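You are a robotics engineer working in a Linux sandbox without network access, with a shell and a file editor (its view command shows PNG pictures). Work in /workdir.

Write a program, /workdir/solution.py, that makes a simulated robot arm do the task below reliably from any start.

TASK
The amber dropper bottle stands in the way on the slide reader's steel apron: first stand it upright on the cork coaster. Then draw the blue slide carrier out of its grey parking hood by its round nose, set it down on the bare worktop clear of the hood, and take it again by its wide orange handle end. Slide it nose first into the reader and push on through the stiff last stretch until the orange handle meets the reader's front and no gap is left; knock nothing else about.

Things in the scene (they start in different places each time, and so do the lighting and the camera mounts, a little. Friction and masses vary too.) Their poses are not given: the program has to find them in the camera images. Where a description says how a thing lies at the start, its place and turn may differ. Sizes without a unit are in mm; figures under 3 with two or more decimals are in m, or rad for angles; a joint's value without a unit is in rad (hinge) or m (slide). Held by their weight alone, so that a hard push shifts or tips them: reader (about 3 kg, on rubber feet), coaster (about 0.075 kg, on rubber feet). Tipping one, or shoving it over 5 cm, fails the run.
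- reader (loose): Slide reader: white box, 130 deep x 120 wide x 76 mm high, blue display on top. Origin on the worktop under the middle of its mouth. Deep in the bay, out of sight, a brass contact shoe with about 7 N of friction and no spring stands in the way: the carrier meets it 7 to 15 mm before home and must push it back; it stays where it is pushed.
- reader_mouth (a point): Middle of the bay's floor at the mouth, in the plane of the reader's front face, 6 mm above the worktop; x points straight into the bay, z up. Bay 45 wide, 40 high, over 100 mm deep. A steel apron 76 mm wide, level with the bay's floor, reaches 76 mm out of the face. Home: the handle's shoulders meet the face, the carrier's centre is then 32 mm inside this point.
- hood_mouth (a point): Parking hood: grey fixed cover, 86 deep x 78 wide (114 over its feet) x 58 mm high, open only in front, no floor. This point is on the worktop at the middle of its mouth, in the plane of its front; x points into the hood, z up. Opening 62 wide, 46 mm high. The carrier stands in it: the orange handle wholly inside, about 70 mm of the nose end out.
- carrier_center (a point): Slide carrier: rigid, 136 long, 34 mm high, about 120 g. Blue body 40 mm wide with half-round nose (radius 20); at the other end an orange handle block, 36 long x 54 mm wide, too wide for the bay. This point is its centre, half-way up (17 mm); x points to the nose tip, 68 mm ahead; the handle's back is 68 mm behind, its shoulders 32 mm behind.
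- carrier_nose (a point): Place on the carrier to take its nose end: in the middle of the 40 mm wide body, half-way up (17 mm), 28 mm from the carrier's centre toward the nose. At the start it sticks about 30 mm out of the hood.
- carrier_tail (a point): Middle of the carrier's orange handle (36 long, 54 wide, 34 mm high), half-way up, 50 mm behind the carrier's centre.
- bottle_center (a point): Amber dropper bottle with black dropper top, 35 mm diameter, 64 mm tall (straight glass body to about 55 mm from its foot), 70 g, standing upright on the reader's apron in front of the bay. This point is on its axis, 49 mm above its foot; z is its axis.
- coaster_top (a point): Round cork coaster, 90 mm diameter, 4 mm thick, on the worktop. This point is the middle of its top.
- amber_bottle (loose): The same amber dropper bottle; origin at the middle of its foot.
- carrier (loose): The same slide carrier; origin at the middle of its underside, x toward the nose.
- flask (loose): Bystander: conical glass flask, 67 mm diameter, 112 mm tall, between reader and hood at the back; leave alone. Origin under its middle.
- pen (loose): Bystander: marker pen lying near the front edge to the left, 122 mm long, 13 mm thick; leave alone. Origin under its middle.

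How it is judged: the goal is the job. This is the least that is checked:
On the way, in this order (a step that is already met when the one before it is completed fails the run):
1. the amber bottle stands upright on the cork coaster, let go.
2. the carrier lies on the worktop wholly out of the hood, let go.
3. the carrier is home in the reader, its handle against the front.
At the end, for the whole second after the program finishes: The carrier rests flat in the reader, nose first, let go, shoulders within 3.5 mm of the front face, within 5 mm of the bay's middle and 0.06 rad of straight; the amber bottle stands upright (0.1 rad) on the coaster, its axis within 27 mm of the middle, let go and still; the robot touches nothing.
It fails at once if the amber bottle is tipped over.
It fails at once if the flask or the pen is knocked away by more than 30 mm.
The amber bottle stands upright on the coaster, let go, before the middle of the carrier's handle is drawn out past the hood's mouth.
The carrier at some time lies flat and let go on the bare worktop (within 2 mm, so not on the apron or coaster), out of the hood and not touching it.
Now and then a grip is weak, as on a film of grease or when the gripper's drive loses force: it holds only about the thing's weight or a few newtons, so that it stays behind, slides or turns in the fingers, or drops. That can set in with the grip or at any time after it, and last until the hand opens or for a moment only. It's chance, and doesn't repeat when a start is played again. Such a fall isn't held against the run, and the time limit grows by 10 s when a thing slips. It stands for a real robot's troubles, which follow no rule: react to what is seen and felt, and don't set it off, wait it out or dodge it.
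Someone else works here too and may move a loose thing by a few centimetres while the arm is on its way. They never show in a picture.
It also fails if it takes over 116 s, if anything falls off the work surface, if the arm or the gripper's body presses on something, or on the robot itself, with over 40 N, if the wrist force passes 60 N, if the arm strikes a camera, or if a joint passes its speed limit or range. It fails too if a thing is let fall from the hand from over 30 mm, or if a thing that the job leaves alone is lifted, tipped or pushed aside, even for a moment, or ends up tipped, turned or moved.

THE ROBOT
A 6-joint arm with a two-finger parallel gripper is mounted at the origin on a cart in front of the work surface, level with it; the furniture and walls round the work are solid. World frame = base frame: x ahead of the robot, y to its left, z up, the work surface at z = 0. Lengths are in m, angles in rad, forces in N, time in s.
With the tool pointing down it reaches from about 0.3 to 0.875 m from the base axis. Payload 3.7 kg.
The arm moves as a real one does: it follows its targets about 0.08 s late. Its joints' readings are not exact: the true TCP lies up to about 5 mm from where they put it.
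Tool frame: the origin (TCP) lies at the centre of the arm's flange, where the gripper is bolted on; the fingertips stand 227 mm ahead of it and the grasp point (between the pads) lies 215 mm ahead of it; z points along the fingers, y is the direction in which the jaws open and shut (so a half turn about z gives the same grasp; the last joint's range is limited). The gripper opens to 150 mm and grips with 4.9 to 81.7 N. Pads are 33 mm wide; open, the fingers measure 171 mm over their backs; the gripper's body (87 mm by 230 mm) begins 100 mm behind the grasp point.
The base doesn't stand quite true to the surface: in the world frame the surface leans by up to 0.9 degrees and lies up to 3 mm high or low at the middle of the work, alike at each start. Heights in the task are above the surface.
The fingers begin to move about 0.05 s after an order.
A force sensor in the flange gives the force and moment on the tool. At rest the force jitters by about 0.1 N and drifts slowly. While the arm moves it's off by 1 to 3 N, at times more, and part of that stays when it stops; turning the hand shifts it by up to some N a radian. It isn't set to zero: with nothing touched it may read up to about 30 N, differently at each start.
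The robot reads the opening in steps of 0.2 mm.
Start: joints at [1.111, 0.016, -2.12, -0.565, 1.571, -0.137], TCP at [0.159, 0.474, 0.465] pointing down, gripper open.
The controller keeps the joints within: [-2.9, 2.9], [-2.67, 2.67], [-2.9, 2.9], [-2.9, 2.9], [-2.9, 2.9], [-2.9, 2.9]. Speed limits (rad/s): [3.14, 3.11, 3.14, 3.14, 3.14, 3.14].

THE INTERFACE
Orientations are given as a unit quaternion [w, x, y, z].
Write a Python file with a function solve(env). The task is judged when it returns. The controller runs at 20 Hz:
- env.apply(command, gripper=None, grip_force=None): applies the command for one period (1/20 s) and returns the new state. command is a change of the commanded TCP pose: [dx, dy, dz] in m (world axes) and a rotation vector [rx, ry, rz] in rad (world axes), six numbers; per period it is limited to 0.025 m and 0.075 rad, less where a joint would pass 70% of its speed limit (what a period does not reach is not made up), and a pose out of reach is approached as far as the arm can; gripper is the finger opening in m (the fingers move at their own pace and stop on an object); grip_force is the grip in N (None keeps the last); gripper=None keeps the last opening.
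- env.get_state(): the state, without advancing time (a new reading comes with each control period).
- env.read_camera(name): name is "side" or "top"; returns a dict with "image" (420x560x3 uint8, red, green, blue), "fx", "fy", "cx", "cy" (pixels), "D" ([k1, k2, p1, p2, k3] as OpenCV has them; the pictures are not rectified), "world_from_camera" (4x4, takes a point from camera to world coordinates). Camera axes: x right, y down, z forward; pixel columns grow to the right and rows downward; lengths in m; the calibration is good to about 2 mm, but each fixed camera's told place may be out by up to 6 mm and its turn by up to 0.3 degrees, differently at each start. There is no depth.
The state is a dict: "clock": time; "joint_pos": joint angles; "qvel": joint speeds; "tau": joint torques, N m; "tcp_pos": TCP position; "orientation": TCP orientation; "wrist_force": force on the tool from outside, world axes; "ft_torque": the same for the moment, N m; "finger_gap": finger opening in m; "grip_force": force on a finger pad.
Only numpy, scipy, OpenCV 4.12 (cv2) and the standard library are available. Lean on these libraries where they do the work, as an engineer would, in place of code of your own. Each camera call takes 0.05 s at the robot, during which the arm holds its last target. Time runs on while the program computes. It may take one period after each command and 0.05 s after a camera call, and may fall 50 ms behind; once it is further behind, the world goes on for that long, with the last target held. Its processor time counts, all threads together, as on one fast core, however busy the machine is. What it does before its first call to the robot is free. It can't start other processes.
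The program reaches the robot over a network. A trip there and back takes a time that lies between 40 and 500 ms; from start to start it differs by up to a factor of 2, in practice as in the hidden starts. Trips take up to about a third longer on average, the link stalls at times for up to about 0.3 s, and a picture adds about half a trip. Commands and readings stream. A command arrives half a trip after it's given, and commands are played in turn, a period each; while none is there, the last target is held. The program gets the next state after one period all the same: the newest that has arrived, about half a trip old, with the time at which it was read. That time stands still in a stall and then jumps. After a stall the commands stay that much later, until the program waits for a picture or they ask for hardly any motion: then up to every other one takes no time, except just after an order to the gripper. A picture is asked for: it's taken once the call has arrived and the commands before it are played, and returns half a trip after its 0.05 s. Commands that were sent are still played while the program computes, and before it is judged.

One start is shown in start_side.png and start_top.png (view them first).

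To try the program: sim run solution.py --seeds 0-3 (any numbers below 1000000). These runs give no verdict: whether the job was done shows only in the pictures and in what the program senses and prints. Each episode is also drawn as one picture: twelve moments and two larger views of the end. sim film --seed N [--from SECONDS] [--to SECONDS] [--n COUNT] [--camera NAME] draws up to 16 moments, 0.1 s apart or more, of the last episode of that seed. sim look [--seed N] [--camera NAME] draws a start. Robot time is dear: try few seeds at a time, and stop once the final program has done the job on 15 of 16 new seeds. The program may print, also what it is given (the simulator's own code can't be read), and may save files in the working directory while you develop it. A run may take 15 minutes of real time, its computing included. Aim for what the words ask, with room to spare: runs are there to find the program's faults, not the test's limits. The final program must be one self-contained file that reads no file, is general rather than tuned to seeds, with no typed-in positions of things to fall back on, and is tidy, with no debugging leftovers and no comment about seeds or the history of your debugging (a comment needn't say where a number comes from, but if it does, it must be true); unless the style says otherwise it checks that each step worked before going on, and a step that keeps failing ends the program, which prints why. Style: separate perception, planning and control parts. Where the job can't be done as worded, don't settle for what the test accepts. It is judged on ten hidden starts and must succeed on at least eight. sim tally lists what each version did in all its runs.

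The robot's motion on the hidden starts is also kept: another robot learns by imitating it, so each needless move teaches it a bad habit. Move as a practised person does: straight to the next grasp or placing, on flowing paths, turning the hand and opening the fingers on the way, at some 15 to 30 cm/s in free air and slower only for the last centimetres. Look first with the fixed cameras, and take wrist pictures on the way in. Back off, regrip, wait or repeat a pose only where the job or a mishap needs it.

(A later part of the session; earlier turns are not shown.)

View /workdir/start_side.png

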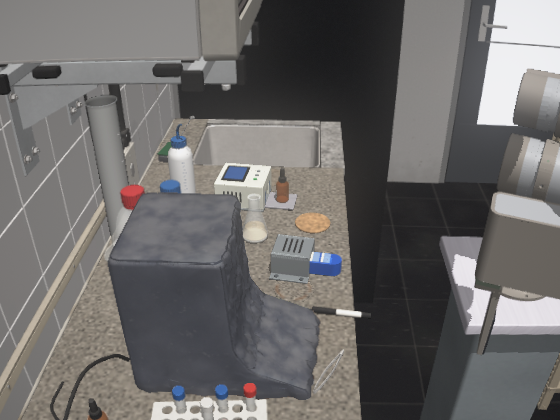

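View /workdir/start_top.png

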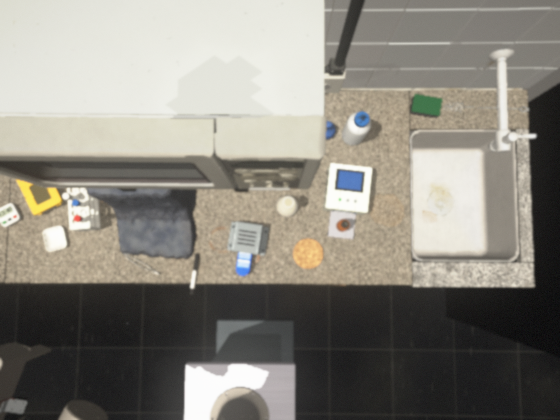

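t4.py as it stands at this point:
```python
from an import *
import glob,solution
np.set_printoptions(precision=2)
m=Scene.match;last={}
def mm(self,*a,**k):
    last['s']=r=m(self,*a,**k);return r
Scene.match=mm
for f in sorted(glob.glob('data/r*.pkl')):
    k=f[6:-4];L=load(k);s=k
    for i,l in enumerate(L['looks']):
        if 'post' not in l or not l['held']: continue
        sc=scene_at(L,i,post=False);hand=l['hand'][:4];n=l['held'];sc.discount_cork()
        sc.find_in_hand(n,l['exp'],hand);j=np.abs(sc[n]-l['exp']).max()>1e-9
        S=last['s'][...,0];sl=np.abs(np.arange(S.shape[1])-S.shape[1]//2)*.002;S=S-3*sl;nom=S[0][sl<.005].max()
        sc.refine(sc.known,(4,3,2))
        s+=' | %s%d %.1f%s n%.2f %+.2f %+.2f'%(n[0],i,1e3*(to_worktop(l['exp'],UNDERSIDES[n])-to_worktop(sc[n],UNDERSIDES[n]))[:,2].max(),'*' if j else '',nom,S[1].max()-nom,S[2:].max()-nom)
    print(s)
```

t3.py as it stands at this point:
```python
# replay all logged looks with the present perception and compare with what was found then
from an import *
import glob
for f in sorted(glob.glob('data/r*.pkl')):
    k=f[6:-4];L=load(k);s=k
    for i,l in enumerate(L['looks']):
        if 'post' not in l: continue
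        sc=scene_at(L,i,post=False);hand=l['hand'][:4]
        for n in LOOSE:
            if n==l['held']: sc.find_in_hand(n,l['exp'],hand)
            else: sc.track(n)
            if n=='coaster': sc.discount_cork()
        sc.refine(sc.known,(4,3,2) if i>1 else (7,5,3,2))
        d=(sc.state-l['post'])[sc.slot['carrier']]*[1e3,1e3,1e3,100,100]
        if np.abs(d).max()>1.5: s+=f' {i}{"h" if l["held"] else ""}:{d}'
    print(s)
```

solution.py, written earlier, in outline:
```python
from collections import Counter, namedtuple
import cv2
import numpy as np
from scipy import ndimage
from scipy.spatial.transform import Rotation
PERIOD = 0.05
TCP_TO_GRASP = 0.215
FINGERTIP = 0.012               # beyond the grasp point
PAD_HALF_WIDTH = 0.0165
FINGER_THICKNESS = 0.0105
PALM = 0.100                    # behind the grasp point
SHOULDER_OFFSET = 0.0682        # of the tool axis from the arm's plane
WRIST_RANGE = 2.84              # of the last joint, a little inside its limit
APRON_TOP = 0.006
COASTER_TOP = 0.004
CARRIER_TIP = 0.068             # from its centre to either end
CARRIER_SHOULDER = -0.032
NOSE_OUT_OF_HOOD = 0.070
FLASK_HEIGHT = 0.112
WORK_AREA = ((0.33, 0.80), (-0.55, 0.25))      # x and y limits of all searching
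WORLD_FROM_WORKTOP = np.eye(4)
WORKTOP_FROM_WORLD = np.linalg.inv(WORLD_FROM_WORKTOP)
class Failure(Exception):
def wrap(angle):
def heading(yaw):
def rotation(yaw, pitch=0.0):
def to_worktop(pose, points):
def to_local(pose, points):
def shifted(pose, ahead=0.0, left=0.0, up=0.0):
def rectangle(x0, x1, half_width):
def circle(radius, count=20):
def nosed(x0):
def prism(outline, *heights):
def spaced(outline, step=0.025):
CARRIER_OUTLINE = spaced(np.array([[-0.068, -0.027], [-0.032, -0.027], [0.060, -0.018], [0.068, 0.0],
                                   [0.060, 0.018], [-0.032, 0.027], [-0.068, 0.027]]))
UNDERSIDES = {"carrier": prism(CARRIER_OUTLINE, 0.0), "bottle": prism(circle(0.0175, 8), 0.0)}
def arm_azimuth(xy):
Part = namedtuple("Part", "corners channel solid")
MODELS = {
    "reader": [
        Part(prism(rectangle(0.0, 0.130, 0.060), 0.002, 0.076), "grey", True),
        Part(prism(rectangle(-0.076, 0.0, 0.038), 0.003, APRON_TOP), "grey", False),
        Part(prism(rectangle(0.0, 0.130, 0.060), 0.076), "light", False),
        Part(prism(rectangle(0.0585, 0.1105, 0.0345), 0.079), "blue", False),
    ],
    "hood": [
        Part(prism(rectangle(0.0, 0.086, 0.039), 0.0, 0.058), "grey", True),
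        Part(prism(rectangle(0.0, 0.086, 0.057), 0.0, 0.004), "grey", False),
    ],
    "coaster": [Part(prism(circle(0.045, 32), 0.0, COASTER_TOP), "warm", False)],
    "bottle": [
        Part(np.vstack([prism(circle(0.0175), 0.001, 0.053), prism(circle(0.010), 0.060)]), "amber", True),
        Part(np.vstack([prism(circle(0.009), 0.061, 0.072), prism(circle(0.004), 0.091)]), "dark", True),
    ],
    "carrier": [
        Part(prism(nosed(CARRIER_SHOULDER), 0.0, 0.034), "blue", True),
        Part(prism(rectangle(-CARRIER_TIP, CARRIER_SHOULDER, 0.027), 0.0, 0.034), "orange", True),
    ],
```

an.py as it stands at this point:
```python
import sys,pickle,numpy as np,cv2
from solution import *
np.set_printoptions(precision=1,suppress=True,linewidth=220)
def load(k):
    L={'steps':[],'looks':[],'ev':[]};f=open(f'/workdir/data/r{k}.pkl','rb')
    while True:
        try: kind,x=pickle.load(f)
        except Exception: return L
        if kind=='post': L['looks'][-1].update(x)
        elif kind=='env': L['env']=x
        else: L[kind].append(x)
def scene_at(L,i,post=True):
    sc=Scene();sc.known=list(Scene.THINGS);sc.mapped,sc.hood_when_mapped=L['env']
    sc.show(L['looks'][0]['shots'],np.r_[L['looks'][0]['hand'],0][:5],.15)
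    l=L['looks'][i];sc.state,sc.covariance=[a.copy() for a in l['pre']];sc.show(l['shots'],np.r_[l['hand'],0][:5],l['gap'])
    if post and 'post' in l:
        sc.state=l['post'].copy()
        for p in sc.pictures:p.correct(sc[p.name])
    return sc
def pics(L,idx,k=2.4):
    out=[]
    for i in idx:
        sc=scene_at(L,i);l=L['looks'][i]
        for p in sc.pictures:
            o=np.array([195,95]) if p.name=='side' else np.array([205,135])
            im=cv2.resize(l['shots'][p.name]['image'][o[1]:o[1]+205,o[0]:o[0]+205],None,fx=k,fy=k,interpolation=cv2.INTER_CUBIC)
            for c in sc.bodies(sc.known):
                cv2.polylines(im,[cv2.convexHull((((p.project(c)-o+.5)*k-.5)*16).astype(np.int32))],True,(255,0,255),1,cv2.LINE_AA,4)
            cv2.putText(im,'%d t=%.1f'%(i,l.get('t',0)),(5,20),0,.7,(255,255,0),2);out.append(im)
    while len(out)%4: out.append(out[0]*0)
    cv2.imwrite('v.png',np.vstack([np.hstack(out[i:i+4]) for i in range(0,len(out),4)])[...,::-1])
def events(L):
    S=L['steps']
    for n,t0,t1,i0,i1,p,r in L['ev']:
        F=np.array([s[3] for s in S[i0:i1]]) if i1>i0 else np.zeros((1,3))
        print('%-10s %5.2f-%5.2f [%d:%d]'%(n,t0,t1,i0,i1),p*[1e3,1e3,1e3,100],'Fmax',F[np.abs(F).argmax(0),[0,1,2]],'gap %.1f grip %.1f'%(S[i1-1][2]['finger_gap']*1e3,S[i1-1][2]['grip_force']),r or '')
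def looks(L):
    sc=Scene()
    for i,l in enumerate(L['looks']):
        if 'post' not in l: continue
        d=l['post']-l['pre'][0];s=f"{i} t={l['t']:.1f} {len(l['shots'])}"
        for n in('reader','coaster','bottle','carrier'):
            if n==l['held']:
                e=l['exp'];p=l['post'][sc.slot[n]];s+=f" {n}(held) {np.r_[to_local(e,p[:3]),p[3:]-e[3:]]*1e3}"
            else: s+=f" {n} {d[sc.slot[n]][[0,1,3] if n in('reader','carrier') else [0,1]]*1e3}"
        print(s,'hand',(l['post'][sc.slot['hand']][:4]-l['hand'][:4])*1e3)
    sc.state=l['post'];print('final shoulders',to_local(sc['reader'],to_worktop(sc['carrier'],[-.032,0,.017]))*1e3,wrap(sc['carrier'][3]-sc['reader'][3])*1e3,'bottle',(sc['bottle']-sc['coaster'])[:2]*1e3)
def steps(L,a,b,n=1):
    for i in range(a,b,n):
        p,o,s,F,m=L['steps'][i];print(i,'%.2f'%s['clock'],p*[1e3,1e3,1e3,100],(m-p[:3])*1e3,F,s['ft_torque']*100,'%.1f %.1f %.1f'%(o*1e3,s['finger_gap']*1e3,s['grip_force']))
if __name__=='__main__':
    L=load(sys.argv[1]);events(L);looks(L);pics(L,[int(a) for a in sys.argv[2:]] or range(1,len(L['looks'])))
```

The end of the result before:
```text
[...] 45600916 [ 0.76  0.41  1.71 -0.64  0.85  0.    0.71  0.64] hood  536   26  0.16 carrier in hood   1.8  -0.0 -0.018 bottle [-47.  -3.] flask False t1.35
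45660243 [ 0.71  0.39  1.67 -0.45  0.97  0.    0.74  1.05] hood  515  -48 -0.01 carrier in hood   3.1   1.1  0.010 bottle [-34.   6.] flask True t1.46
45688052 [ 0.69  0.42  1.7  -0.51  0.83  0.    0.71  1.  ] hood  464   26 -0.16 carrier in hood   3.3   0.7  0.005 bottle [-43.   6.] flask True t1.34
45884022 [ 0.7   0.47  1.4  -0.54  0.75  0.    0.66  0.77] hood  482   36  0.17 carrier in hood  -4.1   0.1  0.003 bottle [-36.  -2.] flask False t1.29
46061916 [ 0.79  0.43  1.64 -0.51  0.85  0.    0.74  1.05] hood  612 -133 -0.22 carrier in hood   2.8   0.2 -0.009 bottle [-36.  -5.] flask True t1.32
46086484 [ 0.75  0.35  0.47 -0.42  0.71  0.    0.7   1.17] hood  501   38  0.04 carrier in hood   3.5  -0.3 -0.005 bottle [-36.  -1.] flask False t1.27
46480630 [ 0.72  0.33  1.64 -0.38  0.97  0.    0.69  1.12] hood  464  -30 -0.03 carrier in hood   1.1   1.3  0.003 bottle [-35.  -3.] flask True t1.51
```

```bash
cd /workdir && cat > fixlog.py <<'E'
# old logs have one colour channel fewer in the state
import numpy as np
def widen(x,P=None):
    if len(x)==60: return x,P
    idx=[7,21];y=np.insert(x,idx,0.0)
    if P is not None:
        P=np.insert(np.insert(P,idx,0,0),idx,0,1);P[7,7]=P[22,22]=.16
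    return y,P
E
python3 - <<'E'
s=open('an.py').read()
s=s.replace("        except Exception: return L","""        except Exception:
            from fixlog import widen
            for l in L['looks']:
                l['pre']=widen(*l['pre'])
                if 'post' in l: l['post']=widen(l['post'])[0]
            return L""")
open('an.py','w').write(s)
E
python3 -c "
from solution import *;print(len(Scene().state))"; python3 t4.py | sed 's/| b[0-9]* [^|]*//g'; python3 t3.py
```

```bash
cd /workdir && cat > tplan2.py <<'E'
from an import *
import glob,time
for f in sorted(glob.glob('starts/*')):
    shots=pickle.load(open(f,'rb'));start=np.array([.158,.474,.25,1.25])
    sc=Scene();sc.show(shots,np.r_[start,0],.15);sc.survey();s=f[7:15]
    b=plan_bottle_pose(Terrain(sc,'bottle',caution=.7),sc['bottle'][:3],sc['reader'][3]);b,bl=plan_lean(Terrain(sc,'bottle'),b,.066)
    s+=' room%d'%Terrain(sc,'bottle',caution=0).has_room(b,.066,bl)
    w0,c0=plan_route(Terrain(sc),start,shifted(b,up=.085),.066)
    T=Terrain(sc,'bottle');g=plan_bottle_pose(T,np.r_[sc['coaster'][:2],.0055],(b[3]+sc['hood'][3])/2)
    ld=to_local(b,to_worktop(sc['bottle'],UNDERSIDES['bottle']));wb,cb=plan_route(T,b,g,.035,ld)
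    s+='%d bz%3d'%(Terrain(sc,'bottle',caution=0).has_room(g,.066),wb[:,2].max()*1e3-36)
    sc.place('bottle',np.r_[sc['coaster'][:2],.004,0])
    hand,lean=plan_lean(Terrain(sc,'carrier'),grasp_pose(sc['carrier'],NOSE_GRASP,g[3]),.076);c=sc['carrier']
    s+=' room%d lean%5.2f'%(Terrain(sc,'carrier',caution=0).has_room(hand,.076,lean),lean)
    wn,cn=plan_route(Terrain(sc),g,shifted(hand,up=.065),.076,leans=(0,lean))
    dist=to_local(sc['hood'],to_worktop(c,UNDERSIDES['carrier']))[:,0].max()+.016
    mv=np.r_[-heading(sc['hood'][3])*dist,.01];T0=Terrain(sc,'carrier',caution=0.3)
    tt=np.linspace(0,1,8)[:,None];s+=' draw%d'%T0.has_room(hand+tt*np.r_[mv[:2],0,0]+[0,0,.004,0],.04,lean).all()
    hand[:3]+=mv;c[:3]+=mv
    T=Terrain(sc,'carrier');e=carrier_in_reader(sc['reader'],-ENTRY_GAP)
    s+='%d'%(T0.height[T0.cells(*spread(c,CARRIER_OUTLINE))].max()<.009)
    try: put=plan_rest(T,hand,lean,c,e,1.0)
    except Failure as x: print(s,x);continue
    load=to_local(hand,to_worktop(c,UNDERSIDES['carrier']));w1,c1=plan_route(T,hand,put,.04,load,(lean,lean))
    rest=np.r_[to_worktop(put,to_local(hand,c[:3])),c[3]+put[3]-hand[3],0];rest[2]=0
    take=grasp_pose(rest,HANDLE_GRASP,put[3]);re,en,_=plan_handovers(take[None],rest[3],e)
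    load2=to_local(re[0],to_worktop(rest,UNDERSIDES['carrier']));w2,c2=plan_route(T,re[0],en[0],.054,load2)
    def stops(a,z,gap,l,ch,le=0):
        n=0
        while n<6:
            w,_=plan_route(T,a,z,gap,l,(le,le));st=plan_grip_check(T,w,l,ch)
            if st is None: break
            a,ch,n=st[-1][:4],True,n+1
        return n
    T0=Terrain(sc,'carrier',caution=0)
    s+=' z%3d %3d flip%2.0f stops %d %d entry%d cost %.1f %.1f %.1f %.1f %.1f'%(w1[:,2].max()*1e3-21,w2[:,2].max()*1e3-21,re[0,3]-put[3],stops(hand,put,.04,load,True,lean),stops(re[0],en[0],.054,load2,False),T0.has_room(en[0],.054),c0,cb,cn,c1,c2)
    print(s)
E
python3 tplan2.py
```

```text
60
42354607 | c5 0.1 n0.47 -0.03 -0.01 | c7 -0.2 n0.53 -0.06 -0.05 | c8 0.1 n0.76 -0.06 -0.07
42859320 | c4 1.1 n0.44 -0.01 +0.00 | c6 18.4* n0.40 +0.09 +0.40 | c8 2.3 n0.50 +0.04 +0.03 | c9 0.2 n0.69 -0.04 -0.04
42967353 | c4 1.2 n0.42 -0.00 +0.01 | c7 1.8 n0.38 +0.02 +0.02 | c8 6.2* n0.80 +0.03 +0.24 | c10 1.7 n0.37 +0.02 +0.02 | c11 6.1* n0.84 +0.01 +0.23 | c13 2.1 n0.39 +0.03 +0.04 | c14 7.3* n0.80 +0.07 +0.28 | c16 1.7 n0.38 +0.02 +0.02 | c17 6.3* n0.85 +0.02 +0.24 | c19 2.1 n0.40 +0.03 +0.03 | c20 6.2* n0.84 +0.03 +0.25
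42992472 | c5 10.6* n0.36 +0.05 +0.06 | c6 0.6 n0.89 -0.03 -0.00 | c9 0.5 n0.59 -0.00 -0.01 | c10 -1.1 n0.51 -0.06 -0.05 | c11 0.5 n0.78 -0.04 -0.03
43096043 | c4 1.0 n0.48 -0.02 -0.01 | c5 16.0* n0.56 +0.04 +0.08 | c7 -0.7 n0.52 -0.07 -0.05 | c8 0.4 n0.66 -0.03 -0.03
43103144 | c5 1.4 n0.45 +0.01 +0.01 | c7 1.0 n0.65 +0.01 -0.02 | c8 0.6 n0.83 -0.03 -0.03
43220407 | c5 1.2 n0.47 -0.02 -0.01 | c8 3.0 n0.48 +0.02 +0.02 | c9 0.7 n0.62 -0.03 -0.02
43491424 | c5 1.9 n0.48 +0.01 +0.01 | c7 -1.5 n0.51 -0.07 -0.06 | c8 -0.8 n0.82 -0.05 -0.05
43872963 | c5 10.9* n-0.10 +0.39 +0.44 | c7 1.3 n0.49 -0.01 -0.00 | c9 2.6 n0.60 +0.02 +0.01 | c10 -0.1 n0.66 -0.04 -0.06
44059678 | c5 2.5 n0.44 +0.03 +0.01 | c7 2.1 n0.59 +0.03 +0.03 | c8 -0.8 n0.65 -0.04 -0.05
44075034 | c5 1.6 n0.46 +0.01 +0.01 | c7 -1.0 n0.48 -0.06 -0.05 | c8 0.7 n0.73 -0.01 -0.01
44352868 | c5 0.9 n0.40 -0.02 +0.00 | c7 2.0 n0.50 +0.02 +0.01 | c8 -0.3 n0.68 -0.04 -0.04
45465195 | c6 10.3* n0.72 +0.09 +0.17 | c8 -1.2 n0.52 -0.07 -0.06 | c9 0.3 n0.84 -0.01 -0.01
45482487 | c5 1.3 n0.49 -0.01 -0.00 | c7 1.5 n0.40 +0.01 +0.01 | c8 0.2 n0.71 -0.03 -0.03
45590384 | c6 1.0 n0.48 -0.00 -0.00 | c8 1.0 n0.56 -0.02 -0.03 | c9 -0.7 n0.70 -0.07 -0.07
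45600916 | c5 1.4 n0.46 -0.01 +0.01 | c7 1.4 n0.51 +0.01 -0.01 | c8 17.6* n0.57 +0.08 +0.22 | c10 0.8 n0.51 -0.01 -0.02 | c11 0.5 n0.74 -0.02 -0.01
45688052 | c5 1.2 n0.45 -0.01 -0.00 | c7 0.6 n0.51 -0.04 -0.03 | c8 0.4 n0.73 -0.03 -0.02
46061916 
46086484 | c5 1.7 n0.41 +0.01 +0.01 | c7 -0.9 n0.51 -0.06 -0.05 | c8 0.3 n0.76 -0.03 -0.03
42354607
42859320
42967353 7h:[  1.9 -17.3  24.8   0.  -49.9] 8h:[  1.5 -12.3  21.9   0.  -40.5] 10h:[  1.8 -17.4  24.7  -0.  -49.8] 11h:[  1.3 -11.1  22.4   0.1 -40.2] 13h:[  1.8 -18.2  24.4  -0.  -50.2] 14h:[  1.8 -16.9  19.5   0.  -41.1] 16h:[  1.6 -17.4  24.7  -0.  -49.7] 17h:[  1.4 -13.6  21.4   0.1 -40.8] 19h:[  1.4 -17.4  24.7  -0.  -50.1] 20h:[  1.1 -11.6  22.2   0.1 -40.2]
42992472 12:[ 0.  -2.3 -0.5 -2.9  0. ]
43096043 5h:[ 1.3 -5.3 -8.3  0.2 14.5]
43103144
43220407
43491424
43872963
44059678
44075034
44352868
45465195
45482487
45590384 10:[25.9 -3.5 -0.2 -1.8 -0.1]
45600916
45688052
46061916
46086484
```

```text
42187012 room11 bz 17 room1 lean-0.00 draw11 z 14  17 flip 0 stops 0 1 entry1 cost 1.0 0.3 0.3 0.3 0.3
42200127 room11 bz 17 room1 lean-0.00 draw11 z 14 124 flip 0 stops 0 1 entry1 cost 1.1 0.4 0.3 0.5 0.8
42333197 room11 bz 17 room1 lean-0.00 draw11 z 14  17 flip 0 stops 0 2 entry1 cost 1.0 0.3 0.3 0.3 0.4
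42354607 room11 bz 18 room1 lean-0.00 draw11 z 14  18 flip 0 stops 0 1 entry1 cost 1.1 0.3 0.2 0.3 0.4
42355941 room11 bz 17 room1 lean-0.00 draw11 z 14  17 flip 3 stops 0 1 entry1 cost 1.0 0.3 0.2 0.2 0.4
42430255 room11 bz 17 room1 lean-0.00 draw11 z 14  17 flip-3 stops 0 1 entry1 cost 1.0 0.3 0.3 0.3 0.3
42453504 room11 bz 18 room1 lean-0.00 draw11 z 69  18 flip 0 stops 0 1 entry1 cost 1.1 0.4 0.2 0.9 0.2
42457186 room11 bz 18 room1 lean-0.00 draw11 z 14 106 flip 0 stops 0 1 entry1 cost 1.1 0.3 0.3 0.2 1.3
42518142 room11 bz 17 room1 lean-0.00 draw11 z 14  17 flip 0 stops 0 1 entry1 cost 1.0 0.2 0.2 0.3 0.3
42656862 room11 bz 17 room1 lean-0.00 draw11 z 15  17 flip 0 stops 1 1 entry1 cost 1.1 0.3 0.4 0.4 0.3
42676558 room11 bz 17 room1 lean-0.00 draw11 z 14  17 flip 0 stops 0 1 entry1 cost 1.0 0.4 10.3 0.3 0.4
42683120 room11 bz 18 room1 lean-0.00 draw11 z 16  18 flip 0 stops 1 1 entry1 cost 1.1 0.3 0.2 0.4 0.3
42706284 room11 bz 17 room1 lean-0.00 draw11 z 14  67 flip 0 stops 0 1 entry1 cost 1.0 0.4 0.2 0.3 1.0
42755864 room11 bz 18 room1 lean-0.00 draw11 z 14  18 flip 0 stops 0 1 entry1 cost 1.1 0.3 0.4 0.4 1.1
42854404 room11 bz 17 room1 lean-0.00 draw11 z 69  17 flip 0 stops 0 1 entry1 cost 1.0 0.3 0.2 0.6 0.3
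42859320 room11 bz 17 room1 lean-0.00 draw11 z 14  17 flip 0 stops 0 1 entry1 cost 1.0 0.3 0.3 0.3 0.3
42967353 room11 bz 18 room1 lean-0.00 draw11 z 14  18 flip-3 stops 0 1 entry1 cost 0.9 0.3 0.2 0.3 0.3
42969281 room11 bz 17 room1 lean-0.00 draw11 z 14  17 flip 0 stops 0 1 entry1 cost 1.0 0.3 0.3 0.3 0.3
42992472 room11 bz 17 room1 lean-0.35 draw11 z 18  17 flip 0 stops 0 1 entry1 cost 1.0 0.3 10.3 0.2 0.4
43085773 room11 bz 17 room1 lean-0.00 draw11 z 90  17 flip 0 stops 0 1 entry1 cost 0.9 0.3 0.2 1.0 0.2
43088161 room11 bz 17 room1 lean-0.00 draw11 z 70  87 flip 0 stops 0 1 entry1 cost 1.1 0.3 0.3 0.6 0.8
43096043 room11 bz 17 room1 lean-0.00 draw11 z 14  17 flip 0 stops 0 1 entry1 cost 1.0 0.3 0.2 0.3 0.3
43103144 room11 bz 17 room1 lean-0.20 draw11 z 19  17 flip 0 stops 1 1 entry1 cost 1.0 0.3 10.3 0.4 0.3
43218118 room11 bz 18 room1 lean-0.00 draw11 z 69  18 flip 0 stops 0 1 entry1 cost 1.0 0.3 0.2 0.7 0.3
43220407 room11 bz 18 room1 lean-0.00 draw11 z 14  67 flip-3 stops 0 1 entry1 cost 1.0 0.3 0.2 0.2 0.9
43232124 room11 bz 18 room1 lean-0.00 draw11 z 14  18 flip 0 stops 0 1 entry1 cost 1.1 0.4 0.3 0.2 0.3
43302957 room11 bz 17 room1 lean-0.00 draw11 z 14  97 flip-3 stops 0 1 entry1 cost 1.0 0.3 0.2 0.4 0.7
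43304733 room11 bz 17 room1 lean-0.00 draw11 z 16  97 flip 0 stops 1 1 entry1 cost 1.0 0.3 0.3 0.3 1.0
43480266 room11 bz 17 room1 lean-0.00 draw11 z 14  17 flip 0 stops 0 1 entry1 cost 1.0 0.3 0.4 0.3 0.7
43491424 room11 bz 18 room1 lean-0.00 draw11 z 14  18 flip 0 stops 0 1 entry1 cost 1.1 0.4 0.3 0.3 0.4
43504383 room11 bz 18 room1 lean-0.00 draw11 z 14  18 flip 0 stops 0 3 entry1 cost 1.0 0.4 0.2 0.3 0.7
43551645 room11 bz 17 room1 lean-0.00 draw11 z 14  17 flip 0 stops 0 1 entry1 cost 1.0 0.3 0.3 0.3 0.3
43577837 room11 bz 18 room1 lean-0.00 draw11 z 81  18 flip 0 stops 0 1 entry1 cost 1.1 0.4 0.2 1.0 0.2
43660478 room11 bz 17 room1 lean-0.00 draw11 z106  17 flip 0 stops 0 1 entry1 cost 1.0 0.3 0.3 1.3 0.5
43681888 room11 bz 17 room1 lean-0.00 draw11 z 16  17 flip 0 stops 1 1 entry1 cost 1.0 0.3 0.3 0.8 0.4
43872963 room11 bz 18 room1 lean-0.00 draw11 z106  18 flip 0 stops 0 1 entry1 cost 0.9 0.3 0.2 1.4 0.3
44059678 room11 bz 17 room1 lean-0.00 draw11 z 16  17 flip 0 stops 1 1 entry1 cost 1.1 0.3 0.4 0.4 0.5
44075034 room11 bz 17 room1 lean-0.00 draw11 z 14  17 flip 0 stops 0 1 entry1 cost 1.0 0.4 0.3 0.3 0.3
44352868 room11 bz 17 room1 lean-0.00 draw11 z 14  97 flip 0 stops 0 1 entry1 cost 1.1 0.3 0.2 0.2 0.9
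44372220 room11 bz 17 room1 lean-0.00 draw11 z 14  17 flip 0 stops 0 1 entry1 cost 1.1 0.4 0.2 0.3 0.4
44372634 room11 bz 17 room1 lean-0.15 draw11 z 16  17 flip 0 stops 0 1 entry1 cost 1.1 0.4 0.3 0.4 0.3
44397254 room11 bz 18 room1 lean-0.35 draw11 z 18  18 flip 0 stops 0 1 entry1 cost 1.1 0.5 10.3 0.4 0.5
44468079 room11 bz 17 room1 lean-0.00 draw11 z 14  17 flip 0 stops 0 2 entry1 cost 1.1 0.3 0.3 0.2 0.9
44609640 room11 bz 17 room1 lean-0.00 draw11 z 14  17 flip 0 stops 0 1 entry1 cost 1.1 0.4 10.3 0.2 0.4
44635072 room11 bz 17 room1 lean-0.00 draw11 z 14  17 flip 0 stops 0 1 entry1 cost 1.0 0.3 0.2 0.3 0.4
44697161 room11 bz 17 room1 lean-0.00 draw11 z 69  17 flip 0 stops 0 1 entry1 cost 1.0 0.4 0.2 0.7 0.3
44832861 room11 bz 17 room1 lean-0.00 draw11 z 14  17 flip 0 stops 0 1 entry1 cost 1.1 0.4 0.2 0.3 0.4
45068611 room11 bz 17 room1 lean-0.00 draw11 z 14 124 flip 0 stops 0 1 entry1 cost 1.1 0.3 0.4 0.4 1.2
45176630 room11 bz 18 room1 lean-0.00 draw11 z 69  18 flip 0 stops 0 1 entry1 cost 1.1 0.4 0.2 0.7 0.3
45309052 room11 bz 17 room1 lean-0.00 draw11 z 14  17 flip 0 stops 0 1 entry1 cost 1.1 0.3 0.2 0.3 0.3
45465195 room11 bz 17 room1 lean-0.00 draw11 z 14  17 flip 0 stops 0 1 entry1 cost 1.0 0.3 0.2 0.3 0.3
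45482487 room11 bz 17 room1 lean-0.00 draw11 z 70  87 flip 0 stops 0 1 entry1 cost 1.0 0.3 0.3 0.6 0.8
45494509 room11 bz 17 room1 lean-0.00 draw11 z 14  87 flip 0 stops 0 1 entry1 cost 1.0 0.3 0.2 0.1 1.0
45501140 room11 bz 17 room1 lean-0.00 draw11 z 14  87 flip 0 stops 0 1 entry1 cost 1.0 0.3 0.2 0.2 1.3
45590384 room11 bz 18 room1 lean-0.00 draw11 z106  18 flip 0 stops 0 1 entry1 cost 1.0 0.3 0.2 1.4 0.3
45600916 room11 bz 17 room1 lean-0.00 draw11 z 14  17 flip 0 stops 0 1 entry1 cost 1.0 0.4 0.2 0.3 0.3
45660243 room11 bz 17 room1 lean-0.00 draw11 z 14  17 flip 0 stops 0 1 entry1 cost 1.0 0.3 0.3 0.3 0.3
45688052 room11 bz 17 room1 lean-0.00 draw11 z 69  17 flip 0 stops 0 1 entry1 cost 1.1 0.4 0.2 0.7 0.3
45884022 room11 bz 18 room1 lean-0.00 draw11 z 14  18 flip 0 stops 0 1 entry1 cost 1.1 0.4 0.2 0.4 0.3
46061916 room11 bz 17 room1 lean-0.00 draw11 z 16  87 flip 0 stops 0 1 entry1 cost 1.0 0.3 0.2 0.2 0.7
46086484 room11 bz 17 room1 lean-0.00 draw11 z 14  17 flip 0 stops 0 1 entry1 cost 0.9 0.4 0.3 0.3 0.3
46480630 room11 bz 17 room1 lean-0.00 draw11 z 69  17 flip 0 stops 0 2 entry1 cost 1.0 0.3 0.3 0.6 0.3
```

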